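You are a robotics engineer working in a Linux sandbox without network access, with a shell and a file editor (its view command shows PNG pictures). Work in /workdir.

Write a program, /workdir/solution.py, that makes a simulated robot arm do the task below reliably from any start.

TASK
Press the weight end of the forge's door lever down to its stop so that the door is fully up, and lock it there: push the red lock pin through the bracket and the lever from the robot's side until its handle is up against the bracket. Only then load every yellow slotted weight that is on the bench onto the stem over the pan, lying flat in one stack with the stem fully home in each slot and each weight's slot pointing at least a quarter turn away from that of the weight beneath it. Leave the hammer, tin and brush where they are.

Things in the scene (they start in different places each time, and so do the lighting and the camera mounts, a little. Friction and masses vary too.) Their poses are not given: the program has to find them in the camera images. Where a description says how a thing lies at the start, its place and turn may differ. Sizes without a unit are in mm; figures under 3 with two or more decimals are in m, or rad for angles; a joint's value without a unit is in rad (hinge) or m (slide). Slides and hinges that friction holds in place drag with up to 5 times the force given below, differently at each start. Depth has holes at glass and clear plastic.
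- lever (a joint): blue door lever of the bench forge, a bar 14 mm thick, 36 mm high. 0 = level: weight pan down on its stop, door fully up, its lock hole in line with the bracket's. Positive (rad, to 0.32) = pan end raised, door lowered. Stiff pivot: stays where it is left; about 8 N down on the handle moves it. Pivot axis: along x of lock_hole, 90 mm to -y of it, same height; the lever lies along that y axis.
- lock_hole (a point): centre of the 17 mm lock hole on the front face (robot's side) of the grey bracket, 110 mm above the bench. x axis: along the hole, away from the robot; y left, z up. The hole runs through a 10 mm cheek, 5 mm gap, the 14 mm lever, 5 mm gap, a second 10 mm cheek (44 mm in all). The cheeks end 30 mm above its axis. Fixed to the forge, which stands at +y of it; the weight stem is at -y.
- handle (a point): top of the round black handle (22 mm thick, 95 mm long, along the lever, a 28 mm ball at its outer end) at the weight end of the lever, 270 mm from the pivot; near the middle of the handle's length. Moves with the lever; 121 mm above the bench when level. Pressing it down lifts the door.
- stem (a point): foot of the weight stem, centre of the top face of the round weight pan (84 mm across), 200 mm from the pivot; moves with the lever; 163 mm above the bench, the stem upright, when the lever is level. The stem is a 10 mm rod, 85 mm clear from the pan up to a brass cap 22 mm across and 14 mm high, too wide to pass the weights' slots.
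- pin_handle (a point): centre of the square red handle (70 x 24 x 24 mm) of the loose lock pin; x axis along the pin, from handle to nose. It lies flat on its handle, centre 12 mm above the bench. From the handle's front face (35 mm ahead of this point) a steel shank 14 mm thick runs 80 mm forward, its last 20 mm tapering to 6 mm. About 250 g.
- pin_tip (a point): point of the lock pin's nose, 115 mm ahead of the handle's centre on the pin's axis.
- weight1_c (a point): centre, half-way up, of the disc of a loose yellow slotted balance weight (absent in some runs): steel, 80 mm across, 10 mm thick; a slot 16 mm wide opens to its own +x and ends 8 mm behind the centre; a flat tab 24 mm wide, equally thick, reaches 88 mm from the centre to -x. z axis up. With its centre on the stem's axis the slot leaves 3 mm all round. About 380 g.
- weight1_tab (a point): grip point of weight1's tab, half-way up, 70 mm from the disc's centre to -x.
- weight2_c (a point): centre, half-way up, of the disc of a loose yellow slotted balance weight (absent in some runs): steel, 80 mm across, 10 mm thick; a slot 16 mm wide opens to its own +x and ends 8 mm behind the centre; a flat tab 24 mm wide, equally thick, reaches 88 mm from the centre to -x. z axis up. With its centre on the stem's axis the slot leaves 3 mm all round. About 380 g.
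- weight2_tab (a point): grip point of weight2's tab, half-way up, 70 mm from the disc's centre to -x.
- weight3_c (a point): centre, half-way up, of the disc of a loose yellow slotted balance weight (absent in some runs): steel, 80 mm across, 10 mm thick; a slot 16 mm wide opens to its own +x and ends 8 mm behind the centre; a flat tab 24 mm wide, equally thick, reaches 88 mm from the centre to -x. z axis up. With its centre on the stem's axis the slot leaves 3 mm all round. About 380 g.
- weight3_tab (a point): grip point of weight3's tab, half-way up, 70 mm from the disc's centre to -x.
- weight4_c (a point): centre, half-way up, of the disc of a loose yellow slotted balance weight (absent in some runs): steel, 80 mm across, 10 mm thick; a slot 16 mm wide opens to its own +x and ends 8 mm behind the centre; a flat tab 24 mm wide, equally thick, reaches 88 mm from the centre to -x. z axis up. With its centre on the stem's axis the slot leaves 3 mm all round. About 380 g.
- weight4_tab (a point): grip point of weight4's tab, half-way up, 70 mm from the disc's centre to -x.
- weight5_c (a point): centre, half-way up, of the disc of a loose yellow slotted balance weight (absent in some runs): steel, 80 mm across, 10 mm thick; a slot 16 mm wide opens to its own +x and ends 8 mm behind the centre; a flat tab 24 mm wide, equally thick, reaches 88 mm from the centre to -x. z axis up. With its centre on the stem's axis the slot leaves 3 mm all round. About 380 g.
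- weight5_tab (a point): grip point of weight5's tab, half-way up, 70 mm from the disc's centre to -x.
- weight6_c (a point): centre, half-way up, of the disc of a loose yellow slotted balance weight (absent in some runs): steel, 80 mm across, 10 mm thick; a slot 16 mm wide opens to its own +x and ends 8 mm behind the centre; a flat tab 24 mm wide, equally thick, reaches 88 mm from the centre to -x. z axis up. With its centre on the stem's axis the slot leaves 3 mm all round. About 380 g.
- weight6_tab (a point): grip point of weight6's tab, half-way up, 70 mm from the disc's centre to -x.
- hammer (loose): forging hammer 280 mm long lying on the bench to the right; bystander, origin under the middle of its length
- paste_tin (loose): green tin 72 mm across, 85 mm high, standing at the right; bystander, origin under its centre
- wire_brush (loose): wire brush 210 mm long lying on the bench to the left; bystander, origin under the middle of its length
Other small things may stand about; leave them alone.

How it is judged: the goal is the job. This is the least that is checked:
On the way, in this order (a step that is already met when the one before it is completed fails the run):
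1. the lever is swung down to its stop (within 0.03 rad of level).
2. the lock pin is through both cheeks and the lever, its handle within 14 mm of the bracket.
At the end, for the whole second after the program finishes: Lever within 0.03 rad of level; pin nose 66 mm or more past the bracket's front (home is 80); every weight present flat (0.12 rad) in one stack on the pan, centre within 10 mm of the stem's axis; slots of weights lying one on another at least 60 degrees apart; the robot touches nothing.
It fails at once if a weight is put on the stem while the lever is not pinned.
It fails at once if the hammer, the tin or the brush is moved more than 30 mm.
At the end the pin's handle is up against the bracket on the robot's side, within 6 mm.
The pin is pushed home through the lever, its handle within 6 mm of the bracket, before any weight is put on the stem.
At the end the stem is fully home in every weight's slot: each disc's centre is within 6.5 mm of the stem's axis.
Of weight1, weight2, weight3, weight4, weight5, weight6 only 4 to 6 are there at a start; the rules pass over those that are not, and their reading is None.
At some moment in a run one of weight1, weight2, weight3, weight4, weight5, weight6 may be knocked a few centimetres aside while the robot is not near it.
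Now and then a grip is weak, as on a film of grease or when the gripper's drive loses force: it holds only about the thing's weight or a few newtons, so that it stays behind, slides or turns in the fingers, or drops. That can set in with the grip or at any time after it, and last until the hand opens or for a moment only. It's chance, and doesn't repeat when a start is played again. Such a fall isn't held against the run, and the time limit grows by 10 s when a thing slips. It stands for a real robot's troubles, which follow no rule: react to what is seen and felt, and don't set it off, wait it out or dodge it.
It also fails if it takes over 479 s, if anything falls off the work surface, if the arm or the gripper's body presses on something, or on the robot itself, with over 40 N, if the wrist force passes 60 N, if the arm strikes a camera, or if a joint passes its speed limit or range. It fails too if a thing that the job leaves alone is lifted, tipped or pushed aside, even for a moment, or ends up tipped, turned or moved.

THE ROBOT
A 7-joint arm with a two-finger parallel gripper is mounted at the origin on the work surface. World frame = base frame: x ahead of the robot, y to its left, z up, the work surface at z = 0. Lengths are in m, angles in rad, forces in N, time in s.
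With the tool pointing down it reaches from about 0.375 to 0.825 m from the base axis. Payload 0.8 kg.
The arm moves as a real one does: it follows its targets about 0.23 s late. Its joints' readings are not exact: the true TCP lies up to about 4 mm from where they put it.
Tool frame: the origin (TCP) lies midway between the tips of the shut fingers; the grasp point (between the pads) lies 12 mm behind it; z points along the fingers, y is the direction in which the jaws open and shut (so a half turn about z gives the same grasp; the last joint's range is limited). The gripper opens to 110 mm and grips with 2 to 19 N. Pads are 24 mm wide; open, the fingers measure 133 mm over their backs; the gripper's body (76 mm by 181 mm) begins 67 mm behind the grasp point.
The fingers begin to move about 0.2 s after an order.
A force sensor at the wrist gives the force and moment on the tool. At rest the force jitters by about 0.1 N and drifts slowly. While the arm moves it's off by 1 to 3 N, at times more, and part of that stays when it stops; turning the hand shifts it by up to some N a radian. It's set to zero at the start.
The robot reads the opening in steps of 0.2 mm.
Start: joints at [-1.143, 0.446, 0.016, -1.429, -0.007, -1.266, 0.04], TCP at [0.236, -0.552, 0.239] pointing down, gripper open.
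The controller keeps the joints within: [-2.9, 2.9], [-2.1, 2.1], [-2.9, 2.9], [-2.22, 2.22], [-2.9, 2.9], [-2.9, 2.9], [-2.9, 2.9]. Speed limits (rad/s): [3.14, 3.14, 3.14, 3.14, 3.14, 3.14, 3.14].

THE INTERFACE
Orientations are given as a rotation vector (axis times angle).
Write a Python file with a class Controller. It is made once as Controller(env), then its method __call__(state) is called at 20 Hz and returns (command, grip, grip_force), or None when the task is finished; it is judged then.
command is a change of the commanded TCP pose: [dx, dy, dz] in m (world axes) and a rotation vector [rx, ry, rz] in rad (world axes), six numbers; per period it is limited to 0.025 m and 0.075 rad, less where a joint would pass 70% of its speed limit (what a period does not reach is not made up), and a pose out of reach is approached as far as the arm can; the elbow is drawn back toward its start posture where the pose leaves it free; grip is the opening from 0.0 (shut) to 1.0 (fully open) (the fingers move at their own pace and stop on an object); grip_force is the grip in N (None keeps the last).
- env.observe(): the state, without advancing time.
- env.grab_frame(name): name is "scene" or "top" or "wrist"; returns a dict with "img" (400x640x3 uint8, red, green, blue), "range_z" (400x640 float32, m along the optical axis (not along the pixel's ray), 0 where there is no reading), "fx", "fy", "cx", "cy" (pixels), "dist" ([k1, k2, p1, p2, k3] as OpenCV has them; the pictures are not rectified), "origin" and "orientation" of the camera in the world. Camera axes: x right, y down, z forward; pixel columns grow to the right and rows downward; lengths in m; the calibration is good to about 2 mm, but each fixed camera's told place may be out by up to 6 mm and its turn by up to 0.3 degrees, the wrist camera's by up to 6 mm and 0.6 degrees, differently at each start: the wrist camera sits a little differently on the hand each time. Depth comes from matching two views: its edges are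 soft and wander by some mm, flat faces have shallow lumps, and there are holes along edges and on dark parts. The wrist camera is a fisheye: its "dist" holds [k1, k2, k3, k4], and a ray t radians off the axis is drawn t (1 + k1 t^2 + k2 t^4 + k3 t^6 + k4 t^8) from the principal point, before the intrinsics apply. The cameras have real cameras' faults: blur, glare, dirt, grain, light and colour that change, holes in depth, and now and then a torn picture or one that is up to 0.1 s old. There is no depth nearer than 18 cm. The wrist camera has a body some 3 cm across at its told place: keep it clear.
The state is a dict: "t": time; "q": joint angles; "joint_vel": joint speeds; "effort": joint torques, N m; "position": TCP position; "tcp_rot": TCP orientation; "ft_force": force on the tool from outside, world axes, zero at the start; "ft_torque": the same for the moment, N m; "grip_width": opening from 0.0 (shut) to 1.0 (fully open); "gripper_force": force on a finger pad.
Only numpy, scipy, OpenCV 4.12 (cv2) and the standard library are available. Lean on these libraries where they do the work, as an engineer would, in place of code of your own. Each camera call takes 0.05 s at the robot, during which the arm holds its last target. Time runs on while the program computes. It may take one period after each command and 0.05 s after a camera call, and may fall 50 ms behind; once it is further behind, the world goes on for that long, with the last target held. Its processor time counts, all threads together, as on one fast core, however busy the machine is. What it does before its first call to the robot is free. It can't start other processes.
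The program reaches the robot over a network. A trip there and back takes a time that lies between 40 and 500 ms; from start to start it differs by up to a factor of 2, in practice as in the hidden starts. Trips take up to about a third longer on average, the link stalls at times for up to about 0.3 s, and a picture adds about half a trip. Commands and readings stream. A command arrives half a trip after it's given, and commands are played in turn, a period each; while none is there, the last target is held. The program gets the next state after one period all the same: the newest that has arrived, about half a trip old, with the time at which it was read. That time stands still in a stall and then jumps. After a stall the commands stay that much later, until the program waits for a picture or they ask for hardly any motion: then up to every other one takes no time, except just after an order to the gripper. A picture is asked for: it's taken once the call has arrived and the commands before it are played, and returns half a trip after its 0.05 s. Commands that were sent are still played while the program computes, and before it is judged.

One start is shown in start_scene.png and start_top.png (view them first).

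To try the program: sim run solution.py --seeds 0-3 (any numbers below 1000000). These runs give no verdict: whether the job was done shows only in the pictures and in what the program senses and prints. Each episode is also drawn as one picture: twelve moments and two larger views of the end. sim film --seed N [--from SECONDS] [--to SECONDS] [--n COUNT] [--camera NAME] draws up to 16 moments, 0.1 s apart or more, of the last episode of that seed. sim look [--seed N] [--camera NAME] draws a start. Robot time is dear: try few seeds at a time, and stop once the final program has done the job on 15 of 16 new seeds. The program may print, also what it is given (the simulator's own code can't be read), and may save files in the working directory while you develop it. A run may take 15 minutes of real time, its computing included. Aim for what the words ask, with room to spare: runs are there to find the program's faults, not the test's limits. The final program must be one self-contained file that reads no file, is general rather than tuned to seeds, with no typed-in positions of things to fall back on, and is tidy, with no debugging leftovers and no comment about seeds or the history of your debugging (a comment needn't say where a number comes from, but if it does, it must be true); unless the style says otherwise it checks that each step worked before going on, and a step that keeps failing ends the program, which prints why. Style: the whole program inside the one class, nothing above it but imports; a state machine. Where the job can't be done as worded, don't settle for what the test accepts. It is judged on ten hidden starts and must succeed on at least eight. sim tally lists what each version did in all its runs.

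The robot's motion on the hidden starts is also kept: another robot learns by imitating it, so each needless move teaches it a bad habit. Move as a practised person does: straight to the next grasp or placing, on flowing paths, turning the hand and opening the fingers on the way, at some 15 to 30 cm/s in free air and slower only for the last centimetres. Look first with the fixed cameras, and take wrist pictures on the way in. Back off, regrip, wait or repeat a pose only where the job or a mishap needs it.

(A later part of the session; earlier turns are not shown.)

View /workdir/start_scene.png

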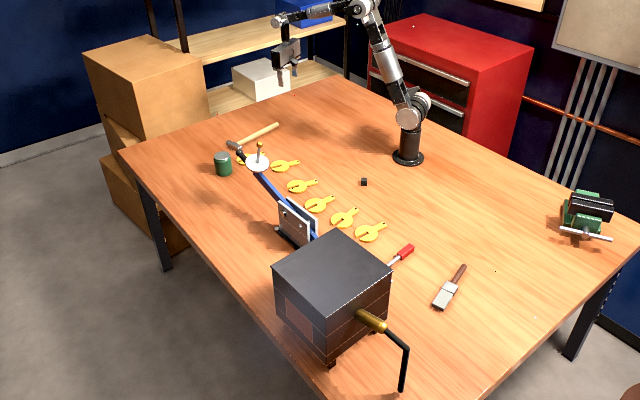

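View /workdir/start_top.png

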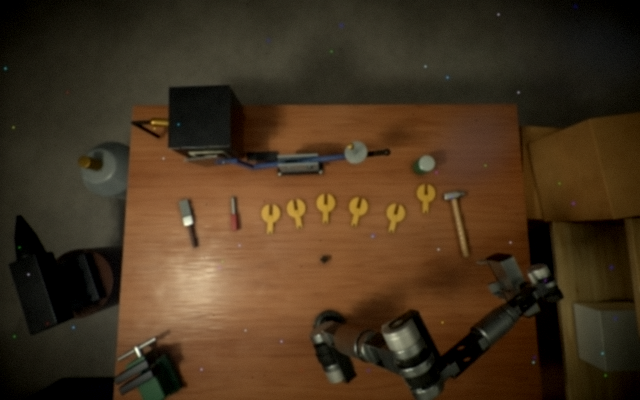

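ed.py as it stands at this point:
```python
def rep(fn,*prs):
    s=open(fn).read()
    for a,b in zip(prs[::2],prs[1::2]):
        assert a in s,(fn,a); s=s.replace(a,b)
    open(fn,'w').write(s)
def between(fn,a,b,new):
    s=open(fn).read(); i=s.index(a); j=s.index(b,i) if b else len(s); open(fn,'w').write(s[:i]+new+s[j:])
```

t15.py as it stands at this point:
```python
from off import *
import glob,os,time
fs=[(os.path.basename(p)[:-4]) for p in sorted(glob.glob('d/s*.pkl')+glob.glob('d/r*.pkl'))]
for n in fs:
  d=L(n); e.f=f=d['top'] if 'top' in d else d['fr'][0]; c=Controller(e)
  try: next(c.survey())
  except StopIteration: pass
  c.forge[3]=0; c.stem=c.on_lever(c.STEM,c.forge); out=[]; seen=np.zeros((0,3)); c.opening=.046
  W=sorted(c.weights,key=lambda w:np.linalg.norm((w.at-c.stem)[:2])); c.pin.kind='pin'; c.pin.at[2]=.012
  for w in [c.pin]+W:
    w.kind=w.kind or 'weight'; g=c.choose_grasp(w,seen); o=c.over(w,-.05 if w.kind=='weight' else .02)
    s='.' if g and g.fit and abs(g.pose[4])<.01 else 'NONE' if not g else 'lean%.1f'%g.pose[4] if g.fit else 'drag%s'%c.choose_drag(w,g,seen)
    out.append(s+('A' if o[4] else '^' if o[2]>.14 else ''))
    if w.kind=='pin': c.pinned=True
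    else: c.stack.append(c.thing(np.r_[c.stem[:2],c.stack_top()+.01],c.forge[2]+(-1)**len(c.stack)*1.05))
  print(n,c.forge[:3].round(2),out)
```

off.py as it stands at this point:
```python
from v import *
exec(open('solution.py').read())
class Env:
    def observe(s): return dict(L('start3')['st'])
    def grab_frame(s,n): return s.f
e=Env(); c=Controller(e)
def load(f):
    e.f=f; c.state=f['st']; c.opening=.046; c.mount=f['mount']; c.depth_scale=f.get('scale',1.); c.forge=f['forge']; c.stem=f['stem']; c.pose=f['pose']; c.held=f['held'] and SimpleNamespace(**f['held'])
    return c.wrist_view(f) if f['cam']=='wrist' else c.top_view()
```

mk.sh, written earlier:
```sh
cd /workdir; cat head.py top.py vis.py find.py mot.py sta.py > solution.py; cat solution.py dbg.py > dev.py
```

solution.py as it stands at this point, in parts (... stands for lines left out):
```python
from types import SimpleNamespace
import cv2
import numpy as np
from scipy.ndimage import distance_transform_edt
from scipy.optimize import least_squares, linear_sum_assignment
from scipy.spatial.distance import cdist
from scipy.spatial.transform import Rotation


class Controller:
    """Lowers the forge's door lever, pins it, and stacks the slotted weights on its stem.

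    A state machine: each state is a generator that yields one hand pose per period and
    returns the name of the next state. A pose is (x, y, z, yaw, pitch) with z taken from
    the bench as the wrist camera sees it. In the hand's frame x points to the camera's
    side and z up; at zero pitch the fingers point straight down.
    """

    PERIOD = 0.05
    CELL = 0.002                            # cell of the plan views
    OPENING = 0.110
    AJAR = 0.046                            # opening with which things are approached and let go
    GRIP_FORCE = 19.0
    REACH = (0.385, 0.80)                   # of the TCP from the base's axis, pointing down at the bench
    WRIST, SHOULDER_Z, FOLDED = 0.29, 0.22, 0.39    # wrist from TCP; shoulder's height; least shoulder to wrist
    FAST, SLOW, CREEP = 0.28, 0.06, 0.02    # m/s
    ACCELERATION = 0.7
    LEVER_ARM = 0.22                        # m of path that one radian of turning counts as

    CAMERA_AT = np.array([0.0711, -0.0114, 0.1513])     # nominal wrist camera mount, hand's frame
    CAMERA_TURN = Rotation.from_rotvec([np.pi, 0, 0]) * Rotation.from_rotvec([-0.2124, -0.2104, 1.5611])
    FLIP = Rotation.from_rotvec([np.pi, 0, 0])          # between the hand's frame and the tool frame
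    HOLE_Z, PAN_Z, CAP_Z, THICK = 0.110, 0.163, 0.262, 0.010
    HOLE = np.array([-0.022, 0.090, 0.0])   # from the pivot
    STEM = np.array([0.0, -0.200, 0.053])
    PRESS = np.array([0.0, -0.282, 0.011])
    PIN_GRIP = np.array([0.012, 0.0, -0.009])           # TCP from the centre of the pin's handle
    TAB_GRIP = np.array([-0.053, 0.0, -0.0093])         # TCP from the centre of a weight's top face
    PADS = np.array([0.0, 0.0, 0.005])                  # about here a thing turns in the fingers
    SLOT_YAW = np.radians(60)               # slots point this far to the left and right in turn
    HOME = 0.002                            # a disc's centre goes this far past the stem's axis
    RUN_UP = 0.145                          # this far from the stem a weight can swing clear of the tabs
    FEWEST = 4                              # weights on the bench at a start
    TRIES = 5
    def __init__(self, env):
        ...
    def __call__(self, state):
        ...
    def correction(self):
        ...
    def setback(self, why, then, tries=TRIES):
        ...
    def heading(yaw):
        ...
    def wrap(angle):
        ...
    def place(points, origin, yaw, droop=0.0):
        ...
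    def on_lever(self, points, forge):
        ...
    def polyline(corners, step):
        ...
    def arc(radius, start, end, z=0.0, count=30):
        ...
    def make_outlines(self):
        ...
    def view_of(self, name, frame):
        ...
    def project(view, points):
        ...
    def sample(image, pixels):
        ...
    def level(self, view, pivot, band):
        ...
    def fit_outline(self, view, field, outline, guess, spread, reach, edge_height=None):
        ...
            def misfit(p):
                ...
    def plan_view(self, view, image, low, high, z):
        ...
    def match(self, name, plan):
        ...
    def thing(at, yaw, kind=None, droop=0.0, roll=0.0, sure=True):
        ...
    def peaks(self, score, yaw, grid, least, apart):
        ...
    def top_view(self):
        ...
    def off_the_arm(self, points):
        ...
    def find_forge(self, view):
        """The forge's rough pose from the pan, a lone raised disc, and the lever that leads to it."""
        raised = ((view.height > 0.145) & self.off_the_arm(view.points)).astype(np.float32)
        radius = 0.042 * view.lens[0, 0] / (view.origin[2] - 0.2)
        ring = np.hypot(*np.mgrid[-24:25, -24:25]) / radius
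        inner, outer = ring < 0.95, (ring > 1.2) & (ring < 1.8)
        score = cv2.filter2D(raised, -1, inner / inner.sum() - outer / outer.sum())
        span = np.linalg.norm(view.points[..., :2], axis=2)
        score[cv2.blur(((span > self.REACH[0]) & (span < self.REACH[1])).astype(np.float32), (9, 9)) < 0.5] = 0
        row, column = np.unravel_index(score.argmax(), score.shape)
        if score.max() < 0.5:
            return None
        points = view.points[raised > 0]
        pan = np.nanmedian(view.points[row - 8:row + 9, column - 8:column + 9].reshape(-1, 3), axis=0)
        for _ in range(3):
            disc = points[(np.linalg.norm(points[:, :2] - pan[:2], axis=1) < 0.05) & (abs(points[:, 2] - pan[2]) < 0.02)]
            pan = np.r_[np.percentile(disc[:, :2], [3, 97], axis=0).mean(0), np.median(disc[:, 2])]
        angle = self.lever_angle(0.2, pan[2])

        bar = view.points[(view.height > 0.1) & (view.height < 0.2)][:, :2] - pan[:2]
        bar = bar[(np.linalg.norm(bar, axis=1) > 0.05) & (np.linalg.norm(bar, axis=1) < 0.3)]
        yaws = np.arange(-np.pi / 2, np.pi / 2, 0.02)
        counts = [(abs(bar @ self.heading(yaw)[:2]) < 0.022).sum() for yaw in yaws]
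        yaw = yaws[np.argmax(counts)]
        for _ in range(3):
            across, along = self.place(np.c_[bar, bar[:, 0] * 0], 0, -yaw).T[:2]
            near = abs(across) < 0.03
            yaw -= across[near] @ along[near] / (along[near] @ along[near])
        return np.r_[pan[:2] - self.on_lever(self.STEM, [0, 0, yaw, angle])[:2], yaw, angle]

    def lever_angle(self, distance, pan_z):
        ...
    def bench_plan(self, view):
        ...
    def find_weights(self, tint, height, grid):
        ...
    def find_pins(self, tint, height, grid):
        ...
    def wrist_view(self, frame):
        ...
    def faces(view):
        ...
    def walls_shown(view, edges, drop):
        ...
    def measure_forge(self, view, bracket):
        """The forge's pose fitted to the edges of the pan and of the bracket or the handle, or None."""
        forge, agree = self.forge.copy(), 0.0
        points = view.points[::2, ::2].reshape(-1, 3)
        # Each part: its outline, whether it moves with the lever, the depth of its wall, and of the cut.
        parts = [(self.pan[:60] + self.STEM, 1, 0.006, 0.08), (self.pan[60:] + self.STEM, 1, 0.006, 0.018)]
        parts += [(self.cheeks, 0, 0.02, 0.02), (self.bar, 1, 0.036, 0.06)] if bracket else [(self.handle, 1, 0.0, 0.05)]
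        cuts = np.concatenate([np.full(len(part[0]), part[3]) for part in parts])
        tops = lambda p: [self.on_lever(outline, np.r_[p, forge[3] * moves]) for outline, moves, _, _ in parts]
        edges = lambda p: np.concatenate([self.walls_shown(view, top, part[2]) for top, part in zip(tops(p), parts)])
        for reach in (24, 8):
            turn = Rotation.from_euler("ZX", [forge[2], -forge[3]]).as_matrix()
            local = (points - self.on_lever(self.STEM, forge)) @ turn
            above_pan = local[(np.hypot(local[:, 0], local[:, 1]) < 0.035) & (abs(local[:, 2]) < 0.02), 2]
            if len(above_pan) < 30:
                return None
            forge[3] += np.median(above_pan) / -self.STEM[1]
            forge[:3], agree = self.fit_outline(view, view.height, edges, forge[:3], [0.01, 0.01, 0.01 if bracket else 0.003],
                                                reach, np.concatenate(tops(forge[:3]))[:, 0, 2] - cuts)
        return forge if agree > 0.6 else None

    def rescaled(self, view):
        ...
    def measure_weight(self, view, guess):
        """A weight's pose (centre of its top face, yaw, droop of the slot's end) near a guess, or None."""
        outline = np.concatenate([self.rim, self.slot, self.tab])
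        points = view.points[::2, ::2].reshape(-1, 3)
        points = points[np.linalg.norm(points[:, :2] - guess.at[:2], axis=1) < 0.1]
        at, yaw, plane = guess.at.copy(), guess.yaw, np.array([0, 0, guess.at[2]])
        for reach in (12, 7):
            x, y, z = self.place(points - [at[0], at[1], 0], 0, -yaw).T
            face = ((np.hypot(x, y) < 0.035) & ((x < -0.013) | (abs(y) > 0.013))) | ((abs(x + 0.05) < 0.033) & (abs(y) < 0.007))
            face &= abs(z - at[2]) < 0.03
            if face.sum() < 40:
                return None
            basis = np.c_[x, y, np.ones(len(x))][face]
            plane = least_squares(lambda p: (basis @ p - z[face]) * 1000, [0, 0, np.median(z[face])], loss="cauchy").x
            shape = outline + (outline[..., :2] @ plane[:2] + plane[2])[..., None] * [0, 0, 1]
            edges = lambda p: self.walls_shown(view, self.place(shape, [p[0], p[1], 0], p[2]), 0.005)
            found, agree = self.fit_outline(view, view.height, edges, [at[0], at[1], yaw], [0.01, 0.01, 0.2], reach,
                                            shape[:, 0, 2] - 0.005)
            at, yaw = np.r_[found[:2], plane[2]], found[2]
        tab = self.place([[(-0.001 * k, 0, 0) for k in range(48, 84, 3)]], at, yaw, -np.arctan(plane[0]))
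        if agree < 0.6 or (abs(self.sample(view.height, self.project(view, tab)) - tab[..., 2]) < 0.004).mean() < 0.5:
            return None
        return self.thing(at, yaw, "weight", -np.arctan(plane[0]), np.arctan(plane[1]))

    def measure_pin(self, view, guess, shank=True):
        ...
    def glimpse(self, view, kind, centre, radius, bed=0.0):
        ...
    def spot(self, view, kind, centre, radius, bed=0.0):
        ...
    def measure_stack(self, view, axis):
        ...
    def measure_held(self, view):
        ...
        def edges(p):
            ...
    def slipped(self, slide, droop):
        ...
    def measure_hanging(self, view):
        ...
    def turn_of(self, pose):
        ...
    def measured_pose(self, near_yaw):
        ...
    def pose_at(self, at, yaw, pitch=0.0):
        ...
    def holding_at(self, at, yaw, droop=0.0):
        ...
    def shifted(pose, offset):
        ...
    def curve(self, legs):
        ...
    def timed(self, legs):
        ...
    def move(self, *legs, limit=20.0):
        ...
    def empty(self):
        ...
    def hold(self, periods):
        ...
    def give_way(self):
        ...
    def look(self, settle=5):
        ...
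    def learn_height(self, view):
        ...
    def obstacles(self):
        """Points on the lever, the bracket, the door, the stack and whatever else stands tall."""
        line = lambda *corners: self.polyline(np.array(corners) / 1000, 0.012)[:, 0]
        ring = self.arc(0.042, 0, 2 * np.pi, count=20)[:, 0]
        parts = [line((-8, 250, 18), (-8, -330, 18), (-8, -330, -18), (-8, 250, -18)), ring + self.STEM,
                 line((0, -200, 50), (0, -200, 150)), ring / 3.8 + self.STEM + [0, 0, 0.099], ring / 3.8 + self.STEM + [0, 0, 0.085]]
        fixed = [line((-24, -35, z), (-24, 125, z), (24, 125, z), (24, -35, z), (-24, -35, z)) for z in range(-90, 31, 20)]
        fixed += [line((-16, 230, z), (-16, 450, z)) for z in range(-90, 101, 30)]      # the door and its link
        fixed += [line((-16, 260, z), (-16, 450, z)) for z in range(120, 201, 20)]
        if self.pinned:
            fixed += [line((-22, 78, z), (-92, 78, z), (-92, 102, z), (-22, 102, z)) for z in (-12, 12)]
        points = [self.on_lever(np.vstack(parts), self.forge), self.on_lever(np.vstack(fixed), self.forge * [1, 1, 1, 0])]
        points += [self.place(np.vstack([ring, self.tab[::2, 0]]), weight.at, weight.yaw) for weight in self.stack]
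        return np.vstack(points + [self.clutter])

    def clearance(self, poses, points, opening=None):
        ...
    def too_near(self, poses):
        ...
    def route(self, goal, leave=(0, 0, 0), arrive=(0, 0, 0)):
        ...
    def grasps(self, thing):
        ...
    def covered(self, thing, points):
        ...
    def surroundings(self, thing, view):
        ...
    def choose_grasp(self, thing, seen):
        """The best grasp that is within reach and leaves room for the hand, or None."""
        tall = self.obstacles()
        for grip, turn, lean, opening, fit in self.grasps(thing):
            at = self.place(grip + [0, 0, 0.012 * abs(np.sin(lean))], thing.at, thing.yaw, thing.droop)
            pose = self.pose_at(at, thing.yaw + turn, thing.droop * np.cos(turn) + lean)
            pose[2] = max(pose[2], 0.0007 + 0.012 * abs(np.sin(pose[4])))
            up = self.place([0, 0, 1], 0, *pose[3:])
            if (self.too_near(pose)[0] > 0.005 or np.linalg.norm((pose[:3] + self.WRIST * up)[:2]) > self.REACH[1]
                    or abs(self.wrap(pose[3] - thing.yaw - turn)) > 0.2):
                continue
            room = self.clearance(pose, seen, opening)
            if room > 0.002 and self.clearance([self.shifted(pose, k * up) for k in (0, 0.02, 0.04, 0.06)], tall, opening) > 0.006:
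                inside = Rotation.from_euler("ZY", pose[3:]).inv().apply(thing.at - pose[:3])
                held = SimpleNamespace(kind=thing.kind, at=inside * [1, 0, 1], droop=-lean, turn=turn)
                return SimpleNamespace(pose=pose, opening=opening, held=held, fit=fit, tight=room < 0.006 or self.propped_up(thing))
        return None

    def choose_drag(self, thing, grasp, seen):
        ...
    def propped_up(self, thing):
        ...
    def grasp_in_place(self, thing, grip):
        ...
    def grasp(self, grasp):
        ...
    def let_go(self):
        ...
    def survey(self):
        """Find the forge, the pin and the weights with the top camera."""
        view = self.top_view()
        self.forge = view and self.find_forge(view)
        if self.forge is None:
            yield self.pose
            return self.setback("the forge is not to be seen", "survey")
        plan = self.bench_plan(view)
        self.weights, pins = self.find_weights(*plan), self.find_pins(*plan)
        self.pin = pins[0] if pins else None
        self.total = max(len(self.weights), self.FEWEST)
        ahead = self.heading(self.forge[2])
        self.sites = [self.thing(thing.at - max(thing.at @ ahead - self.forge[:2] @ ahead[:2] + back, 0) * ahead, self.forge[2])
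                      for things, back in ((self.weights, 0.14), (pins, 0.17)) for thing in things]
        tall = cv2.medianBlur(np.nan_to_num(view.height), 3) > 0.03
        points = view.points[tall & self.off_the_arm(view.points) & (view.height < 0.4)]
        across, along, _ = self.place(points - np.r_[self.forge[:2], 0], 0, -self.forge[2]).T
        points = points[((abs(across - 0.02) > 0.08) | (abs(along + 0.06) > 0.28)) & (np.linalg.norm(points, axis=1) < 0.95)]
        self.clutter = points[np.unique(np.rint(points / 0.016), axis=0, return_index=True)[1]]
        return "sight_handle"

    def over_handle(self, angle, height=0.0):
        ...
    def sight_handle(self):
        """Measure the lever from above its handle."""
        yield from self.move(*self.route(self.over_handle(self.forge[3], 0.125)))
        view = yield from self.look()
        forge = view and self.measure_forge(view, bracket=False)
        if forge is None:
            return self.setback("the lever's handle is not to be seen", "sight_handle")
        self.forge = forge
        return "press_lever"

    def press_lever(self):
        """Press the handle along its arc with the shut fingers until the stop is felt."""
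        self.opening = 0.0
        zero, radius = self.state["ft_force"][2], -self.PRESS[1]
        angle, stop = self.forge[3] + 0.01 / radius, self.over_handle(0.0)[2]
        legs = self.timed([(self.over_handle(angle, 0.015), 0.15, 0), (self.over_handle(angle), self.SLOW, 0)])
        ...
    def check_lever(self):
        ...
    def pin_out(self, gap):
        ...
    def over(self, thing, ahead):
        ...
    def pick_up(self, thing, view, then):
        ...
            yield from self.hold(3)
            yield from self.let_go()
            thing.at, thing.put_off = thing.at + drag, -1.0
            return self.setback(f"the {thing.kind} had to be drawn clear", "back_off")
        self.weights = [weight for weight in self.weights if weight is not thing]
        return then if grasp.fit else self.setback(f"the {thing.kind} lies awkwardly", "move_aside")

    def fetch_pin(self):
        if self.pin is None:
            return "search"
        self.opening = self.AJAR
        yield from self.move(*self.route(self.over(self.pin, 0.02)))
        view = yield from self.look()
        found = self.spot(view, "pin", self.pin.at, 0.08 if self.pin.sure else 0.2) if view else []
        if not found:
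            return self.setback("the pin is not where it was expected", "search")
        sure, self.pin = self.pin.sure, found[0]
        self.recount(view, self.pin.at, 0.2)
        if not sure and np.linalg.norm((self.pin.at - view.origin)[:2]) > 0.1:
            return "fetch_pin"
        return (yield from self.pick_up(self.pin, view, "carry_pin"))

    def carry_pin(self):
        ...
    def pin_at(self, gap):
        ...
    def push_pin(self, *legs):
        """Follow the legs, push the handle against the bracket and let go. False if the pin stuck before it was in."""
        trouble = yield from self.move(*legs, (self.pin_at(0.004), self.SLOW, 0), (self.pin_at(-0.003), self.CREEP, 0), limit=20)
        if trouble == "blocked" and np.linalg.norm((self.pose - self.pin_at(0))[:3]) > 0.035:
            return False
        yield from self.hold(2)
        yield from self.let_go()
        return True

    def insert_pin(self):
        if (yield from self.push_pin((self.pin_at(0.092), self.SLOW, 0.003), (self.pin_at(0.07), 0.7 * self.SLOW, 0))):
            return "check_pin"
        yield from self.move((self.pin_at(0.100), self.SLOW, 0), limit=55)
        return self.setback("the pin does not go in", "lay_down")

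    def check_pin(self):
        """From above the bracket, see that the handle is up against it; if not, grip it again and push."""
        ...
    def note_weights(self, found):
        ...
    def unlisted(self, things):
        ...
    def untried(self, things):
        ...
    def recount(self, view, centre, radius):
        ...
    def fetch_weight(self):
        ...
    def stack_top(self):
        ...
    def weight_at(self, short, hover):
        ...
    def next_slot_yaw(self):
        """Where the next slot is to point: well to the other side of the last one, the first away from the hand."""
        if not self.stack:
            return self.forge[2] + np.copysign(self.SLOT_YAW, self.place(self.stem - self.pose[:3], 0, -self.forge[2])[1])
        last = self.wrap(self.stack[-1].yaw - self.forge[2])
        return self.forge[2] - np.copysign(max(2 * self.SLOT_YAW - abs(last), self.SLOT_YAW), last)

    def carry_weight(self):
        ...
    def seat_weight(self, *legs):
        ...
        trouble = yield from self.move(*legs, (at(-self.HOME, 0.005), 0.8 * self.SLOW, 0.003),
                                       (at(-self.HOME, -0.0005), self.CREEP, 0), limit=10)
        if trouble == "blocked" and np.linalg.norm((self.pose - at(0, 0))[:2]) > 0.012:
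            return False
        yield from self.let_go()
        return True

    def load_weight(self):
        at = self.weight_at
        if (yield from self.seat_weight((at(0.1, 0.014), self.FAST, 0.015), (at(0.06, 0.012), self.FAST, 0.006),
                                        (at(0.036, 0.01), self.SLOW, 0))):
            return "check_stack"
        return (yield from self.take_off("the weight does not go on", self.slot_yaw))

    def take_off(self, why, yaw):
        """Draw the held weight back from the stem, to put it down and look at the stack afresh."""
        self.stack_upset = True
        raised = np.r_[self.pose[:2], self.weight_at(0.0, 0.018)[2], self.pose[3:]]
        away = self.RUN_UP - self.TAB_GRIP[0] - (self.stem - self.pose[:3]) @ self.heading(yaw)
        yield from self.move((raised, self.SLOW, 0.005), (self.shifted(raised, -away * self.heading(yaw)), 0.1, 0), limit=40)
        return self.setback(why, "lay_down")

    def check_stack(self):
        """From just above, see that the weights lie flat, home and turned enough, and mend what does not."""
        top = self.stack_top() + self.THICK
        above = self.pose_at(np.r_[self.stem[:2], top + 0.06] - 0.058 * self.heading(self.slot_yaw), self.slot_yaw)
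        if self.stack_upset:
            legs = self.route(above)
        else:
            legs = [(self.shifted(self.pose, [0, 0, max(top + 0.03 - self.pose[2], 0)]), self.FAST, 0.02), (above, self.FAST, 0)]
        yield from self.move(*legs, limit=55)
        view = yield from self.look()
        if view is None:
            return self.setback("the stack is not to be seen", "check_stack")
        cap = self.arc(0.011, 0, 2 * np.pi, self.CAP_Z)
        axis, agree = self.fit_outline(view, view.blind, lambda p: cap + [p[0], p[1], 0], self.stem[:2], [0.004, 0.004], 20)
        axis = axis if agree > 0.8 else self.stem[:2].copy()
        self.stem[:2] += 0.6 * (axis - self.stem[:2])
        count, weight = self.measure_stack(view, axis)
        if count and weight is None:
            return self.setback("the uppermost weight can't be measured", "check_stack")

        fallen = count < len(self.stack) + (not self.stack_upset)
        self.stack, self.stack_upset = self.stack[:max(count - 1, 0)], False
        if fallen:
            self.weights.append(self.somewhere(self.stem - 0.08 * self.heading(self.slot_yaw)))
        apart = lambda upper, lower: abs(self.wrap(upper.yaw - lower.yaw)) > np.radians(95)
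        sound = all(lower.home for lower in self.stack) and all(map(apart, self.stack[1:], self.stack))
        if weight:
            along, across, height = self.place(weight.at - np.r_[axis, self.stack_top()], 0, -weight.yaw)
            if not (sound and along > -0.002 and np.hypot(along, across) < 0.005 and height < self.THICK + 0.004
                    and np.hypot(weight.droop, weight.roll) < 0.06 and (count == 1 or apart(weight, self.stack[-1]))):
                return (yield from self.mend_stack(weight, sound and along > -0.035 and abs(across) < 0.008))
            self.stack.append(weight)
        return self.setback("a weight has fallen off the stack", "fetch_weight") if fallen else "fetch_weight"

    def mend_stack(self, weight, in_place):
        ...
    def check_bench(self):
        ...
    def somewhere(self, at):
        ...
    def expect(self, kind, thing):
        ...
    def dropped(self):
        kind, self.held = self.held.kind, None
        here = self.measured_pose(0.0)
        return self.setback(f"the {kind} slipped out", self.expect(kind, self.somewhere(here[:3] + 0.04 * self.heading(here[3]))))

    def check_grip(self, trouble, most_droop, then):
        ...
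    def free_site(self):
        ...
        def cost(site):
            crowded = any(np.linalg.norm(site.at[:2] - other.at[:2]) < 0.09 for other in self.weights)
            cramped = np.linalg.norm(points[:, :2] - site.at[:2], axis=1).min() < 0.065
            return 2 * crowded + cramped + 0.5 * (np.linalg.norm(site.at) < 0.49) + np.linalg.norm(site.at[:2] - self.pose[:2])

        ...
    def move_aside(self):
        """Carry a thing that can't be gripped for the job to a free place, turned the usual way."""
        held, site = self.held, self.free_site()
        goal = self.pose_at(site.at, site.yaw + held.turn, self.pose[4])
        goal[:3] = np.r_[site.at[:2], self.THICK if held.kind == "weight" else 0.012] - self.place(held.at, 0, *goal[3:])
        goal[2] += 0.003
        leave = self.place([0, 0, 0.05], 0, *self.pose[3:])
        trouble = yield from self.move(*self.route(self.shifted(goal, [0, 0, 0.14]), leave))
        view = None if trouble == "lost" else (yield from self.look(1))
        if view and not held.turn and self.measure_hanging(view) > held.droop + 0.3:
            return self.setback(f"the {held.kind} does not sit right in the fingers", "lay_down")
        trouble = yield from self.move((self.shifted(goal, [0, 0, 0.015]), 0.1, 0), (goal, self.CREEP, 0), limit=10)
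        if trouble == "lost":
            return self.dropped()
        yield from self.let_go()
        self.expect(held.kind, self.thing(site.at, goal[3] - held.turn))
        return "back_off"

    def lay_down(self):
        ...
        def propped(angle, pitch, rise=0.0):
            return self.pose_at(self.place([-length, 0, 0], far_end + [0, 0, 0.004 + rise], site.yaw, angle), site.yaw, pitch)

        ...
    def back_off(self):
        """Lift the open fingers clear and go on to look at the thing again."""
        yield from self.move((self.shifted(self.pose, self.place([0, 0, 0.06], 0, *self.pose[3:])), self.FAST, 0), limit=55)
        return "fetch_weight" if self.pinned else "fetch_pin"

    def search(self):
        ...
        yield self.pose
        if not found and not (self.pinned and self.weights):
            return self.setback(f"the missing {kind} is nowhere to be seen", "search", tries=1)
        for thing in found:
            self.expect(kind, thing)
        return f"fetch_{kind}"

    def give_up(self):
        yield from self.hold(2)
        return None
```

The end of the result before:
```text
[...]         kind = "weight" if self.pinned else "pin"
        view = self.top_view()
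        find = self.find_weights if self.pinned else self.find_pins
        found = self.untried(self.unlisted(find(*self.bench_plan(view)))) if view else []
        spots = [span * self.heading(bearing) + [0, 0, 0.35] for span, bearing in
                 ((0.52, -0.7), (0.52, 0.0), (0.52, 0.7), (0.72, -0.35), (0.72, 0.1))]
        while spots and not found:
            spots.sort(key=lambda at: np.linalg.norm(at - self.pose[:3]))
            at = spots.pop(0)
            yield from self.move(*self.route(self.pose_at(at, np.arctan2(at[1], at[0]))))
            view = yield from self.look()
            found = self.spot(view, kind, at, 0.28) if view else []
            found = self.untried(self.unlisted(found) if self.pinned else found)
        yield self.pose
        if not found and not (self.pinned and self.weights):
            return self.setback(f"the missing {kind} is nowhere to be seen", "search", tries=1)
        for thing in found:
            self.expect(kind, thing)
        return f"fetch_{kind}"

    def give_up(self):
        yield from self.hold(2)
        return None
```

```bash
cd /workdir && python3 - <<'E'
from ed import *
rep('find.py','''            disc = points[(np.linalg.norm(points[:, :2] - pan[:2], axis=1) < 0.05) & (abs(points[:, 2] - pan[2]) < 0.02)]
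''','''            disc = points[np.linalg.norm(points[:, :2] - pan[:2], axis=1) < 0.05]
            disc = disc[abs(disc[:, 2] - pan[2]) < 0.02]
''')
rep('find.py','''        parts += [(self.cheeks, 0, 0.02, 0.02), (self.bar, 1, 0.036, 0.06)] if bracket else [(self.handle, 1, 0.0, 0.05)]
''','''        if bracket:
            parts += [(self.cheeks, 0, 0.02, 0.02), (self.bar, 1, 0.036, 0.06)]
        else:
            parts += [(self.handle, 1, 0.0, 0.05)]
        spread = [0.01, 0.01, 0.01 if bracket else 0.003]
''')
rep('find.py','''forge[:3], [0.01, 0.01, 0.01 if bracket else 0.003],
                                                reach, np''','''forge[:3], spread, reach,
                                                np''')
rep('find.py','''            face = ((np.hypot(x, y) < 0.035) & ((x < -0.013) | (abs(y) > 0.013))) | ((abs(x + 0.05) < 0.033) & (abs(y) < 0.007))
            face &= abs(z - at[2]) < 0.03
''','''            disc = (np.hypot(x, y) < 0.035) & ((x < -0.013) | (abs(y) > 0.013))
            face = (disc | ((abs(x + 0.05) < 0.033) & (abs(y) < 0.007))) & (abs(z - at[2]) < 0.03)
''')
rep('mot.py','''                 line((0, -200, 50), (0, -200, 150)), ring / 3.8 + self.STEM + [0, 0, 0.099], ring / 3.8 + self.STEM + [0, 0, 0.085]]
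        fixed = [line((-24, -35, z), (-24, 125, z), (24, 125, z), (24, -35, z), (-24, -35, z)) for z in range(-90, 31, 20)]
''','''                 line((0, -200, 50), (0, -200, 150))]
        parts += [self.arc(0.011, 0, 2 * np.pi, z, 20)[:, 0] + self.STEM for z in (0.085, 0.099)]   # the cap
        fixed = [line((-24, -35, z), (-24, 125, z), (24, 125, z), (24, -35, z), (-24, -35, z))
                 for z in range(-90, 31, 20)]
''')
rep('mot.py','''        points = [self.on_lever(np.vstack(parts), self.forge), self.on_lever(np.vstack(fixed), self.forge * [1, 1, 1, 0])]
''','''        points = [self.on_lever(np.vstack(parts), self.forge),
                  self.on_lever(np.vstack(fixed), self.forge * [1, 1, 1, 0])]
''')
rep('mot.py','''            if room > 0.002 and self.clearance([self.shifted(pose, k * up) for k in (0, 0.02, 0.04, 0.06)], tall, opening) > 0.006:
''','''            way_in = [self.shifted(pose, k * up) for k in (0, 0.02, 0.04, 0.06)]
            if room > 0.002 and self.clearance(way_in, tall, opening) > 0.006:
''')
rep('mot.py','''                return SimpleNamespace(pose=pose, opening=opening, held=held, fit=fit, tight=room < 0.006 or self.propped_up(thing))
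''','''                tight = room < 0.006 or self.propped_up(thing)
                return SimpleNamespace(pose=pose, opening=opening, held=held, fit=fit, tight=tight)
''')
rep('sta.py','''        ahead = self.heading(self.forge[2])
        self.sites = [self.thing(thing.at - max(thing.at @ ahead - self.forge[:2] @ ahead[:2] + back, 0) * ahead, self.forge[2])
                      for things, back in ((self.weights, 0.14), (pins, 0.17)) for thing in things]
''','''        pivot, ahead = np.r_[self.forge[:2], 0], self.heading(self.forge[2])
        self.sites = [self.thing(thing.at - max((thing.at - pivot) @ ahead + room, 0) * ahead, self.forge[2])
                      for things, room in ((self.weights, 0.14), (pins, 0.17)) for thing in things]
''')
rep('sta.py','''points - np.r_[self.forge[:2], 0], 0, -self.forge[2]).T
        points = points[((abs(across - 0.02) > 0.08) | (abs(along + 0.06) > 0.28)) & (np.linalg.norm(points, axis=1) < 0.95)]
''','''points - pivot, 0, -self.forge[2]).T
        on_lever = (abs(across - 0.02) < 0.08) & (abs(along + 0.06) < 0.28)
        points = points[~on_lever & (np.linalg.norm(points, axis=1) < 0.95)]
''')
rep('sta.py','''(self.pin_at(0.004), self.SLOW, 0), (self.pin_at(-0.003), self.CREEP, 0), limit=20)''','''(self.pin_at(0.004), self.SLOW, 0),
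                                       (self.pin_at(-0.003), self.CREEP, 0), limit=20)''')
rep('sta.py','''            return self.forge[2] + np.copysign(self.SLOT_YAW, self.place(self.stem - self.pose[:3], 0, -self.forge[2])[1])
''','''            side = self.place(self.stem - self.pose[:3], 0, -self.forge[2])[1]
            return self.forge[2] + np.copysign(self.SLOT_YAW, side)
''')
rep('sta.py','''        yield from self.move((raised, self.SLOW, 0.005), (self.shifted(raised, -away * self.heading(yaw)), 0.1, 0), limit=40)
''','''        clear = self.shifted(raised, -away * self.heading(yaw))
        yield from self.move((raised, self.SLOW, 0.005), (clear, 0.1, 0), limit=40)
''')
rep('sta.py','''            legs = [(self.shifted(self.pose, [0, 0, max(top + 0.03 - self.pose[2], 0)]), self.FAST, 0.02), (above, self.FAST, 0)]
''','''            risen = self.shifted(self.pose, [0, 0, max(top + 0.03 - self.pose[2], 0)])
            legs = [(risen, self.FAST, 0.02), (above, self.FAST, 0)]
''')
rep('sta.py','''lambda p: cap + [p[0], p[1], 0], self.stem[:2], [0.004, 0.004], 20)''','''lambda p: cap + [p[0], p[1], 0], self.stem[:2],
                                       [0.004, 0.004], 20)''')
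rep('sta.py','''        return self.setback(f"the {kind} slipped out", self.expect(kind, self.somewhere(here[:3] + 0.04 * self.heading(here[3]))))
''','''        below = self.somewhere(here[:3] + 0.04 * self.heading(here[3]))
        return self.setback(f"the {kind} slipped out", self.expect(kind, below))
''')
rep('sta.py','''            return 2 * crowded + cramped + 0.5 * (np.linalg.norm(site.at) < 0.49) + np.linalg.norm(site.at[:2] - self.pose[:2])
''','''            near_base = np.linalg.norm(site.at) < 0.49
            return 2 * crowded + cramped + 0.5 * near_base + np.linalg.norm(site.at[:2] - self.pose[:2])
''')
rep('sta.py','''        goal[:3] = np.r_[site.at[:2], self.THICK if held.kind == "weight" else 0.012] - self.place(held.at, 0, *goal[3:])
        goal[2] += 0.003
''','''        lying = np.r_[site.at[:2], self.THICK if held.kind == "weight" else 0.012]
        goal[:3] = lying + [0, 0, 0.003] - self.place(held.at, 0, *goal[3:])
''')
rep('sta.py','''            return self.pose_at(self.place([-length, 0, 0], far_end + [0, 0, 0.004 + rise], site.yaw, angle), site.yaw, pitch)
''','''            at = self.place([-length, 0, 0], far_end + [0, 0, 0.004 + rise], site.yaw, angle)
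            return self.pose_at(at, site.yaw, pitch)
''')
rep('sta.py','''        yield from self.move((self.shifted(self.pose, self.place([0, 0, 0.06], 0, *self.pose[3:])), self.FAST, 0), limit=55)
''','''        clear = self.shifted(self.pose, self.place([0, 0, 0.06], 0, *self.pose[3:]))
        yield from self.move((clear, self.FAST, 0), limit=55)
''')
rep('sta.py','''    def fetch_pin(self):
''','''    def fetch_pin(self):
        """Measure the pin on the way in and grip its handle."""
''')
rep('sta.py','''    def insert_pin(self):
''','''    def insert_pin(self):
        """Slide the pin through the bracket and the lever."""
''')
rep('sta.py','''    def load_weight(self):
''','''    def load_weight(self):
        """Slide the weight onto the stem."""
''')
rep('sta.py','''    def give_up(self):
''','''    def give_up(self):
        """Stand still and end the program."""
''')
rep('top.py','''    A state machine: each state is a generator that yields one hand pose per period and
    returns the name of the next state. A pose''','''    A state machine: each state is a generator that yields one hand pose per period and
    returns the name of the next state. Without mishaps the states follow like this:

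        survey, sight_handle, press_lever, check_lever,
        fetch_pin, carry_pin, insert_pin, check_pin,
        (fetch_weight, carry_weight, load_weight, check_stack) for each weight,
        check_bench

    A failed step leads to move_aside, lay_down, back_off or search, and if it keeps
    failing to give_up.

    A pose''')
rep('top.py','''    A pose is (x, y, z, yaw, pitch) with z taken from
    the bench as the wrist camera sees it. In the hand's frame x points to the camera's
    side and z up; at zero pitch the fingers point straight down.''','''    A pose is (x, y, z, yaw, pitch) with z taken from the bench as the wrist camera sees
    it. In the hand's frame x points to the camera's side and z up; at zero pitch the
    fingers point straight down.''')
E
sh mk.sh; awk 'length>120{print FILENAME": "FNR": "length}' solution.py; python3 t15.py | grep -E 'drag|lean|NONE|Error'; python3 - <<'E'
from off import *
import glob,os
for p in sorted(glob.glob('d/r*.pkl')):
  n=os.path.basename(p)[:-4]; l=[x for x in L(n)['log'] if x['tag']=='press_lever']; F=np.array([x['ft_force'][2] for x in l]); print(n,(np.percentile(F,[60,100])-F[0]).round(1),end='; ')
E
```

```text
r6aaa [ 0.66  0.12 -0.02] ['.', '.', '.', '.', '.', 'lean-0.1']
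r862c [ 0.66  0.07 -0.09] ['.', '.', '.', '.', 'lean-0.1']
ra788 [ 0.61  0.18 -0.05] ['.', 'drag[-0.0449  0.0025 -0.    ]^', '.', '.', '.', '.']
rca27 [0.58 0.06 0.02] ['drag[-0.045 -0.001 -0.   ]A', '.', '.', '.', '.', '.A', '.']
rfc73 [0.62 0.18 0.1 ] ['.', 'lean-0.2', 'drag[-0.0299 -0.003  -0.    ]A', '.', '.', '.']
s2228 [0.62 0.08 0.06] ['.', '.', '.', 'lean-0.1', '.', '.']
s44c0 [ 0.66  0.06 -0.06] ['.', '.', 'lean-0.1', '.', '.', '.A', '.']
sca27 [0.58 0.06 0.02] ['drag[-0.045 -0.001 -0.   ]A', '.', '.', '.', '.', '.A', '.']
se755 [0.63 0.02 0.08] ['lean-0.1^', '.', '.', '.', '.A', '.']
sea06 [ 0.65  0.11 -0.08] ['.', 'lean-0.1', '.', '.', '.', '.']
sfc73 [0.62 0.18 0.1 ] ['.', 'lean-0.2', 'drag[-0.0299 -0.003  -0.    ]A', '.', '.', '.']
r006d [5.6 9. ]; r1e43 [6.9 9.9]; r301d [6.8 9.4]; r3b80 [6.8 9.5]; r6aaa [ 6.5 11.1]; r6d87 [ 6.  10.3]; r7e91 [ 6.  10.7]; r862c [5.5 9.1]; r9176 [6.7 9.1]; ra788 [6.3 9.8]; rbe23 [6.1 8.9]; rbedc [ 5.8 13.4]; rc095 [6. 9.]; rca27 [6.  9.1]; rd461 [ 6.7 10.6]; re223 [ 7.2 15.6]; rfc73 [ 6.5 10.1]; rffc8 [5.5 8.2];
```

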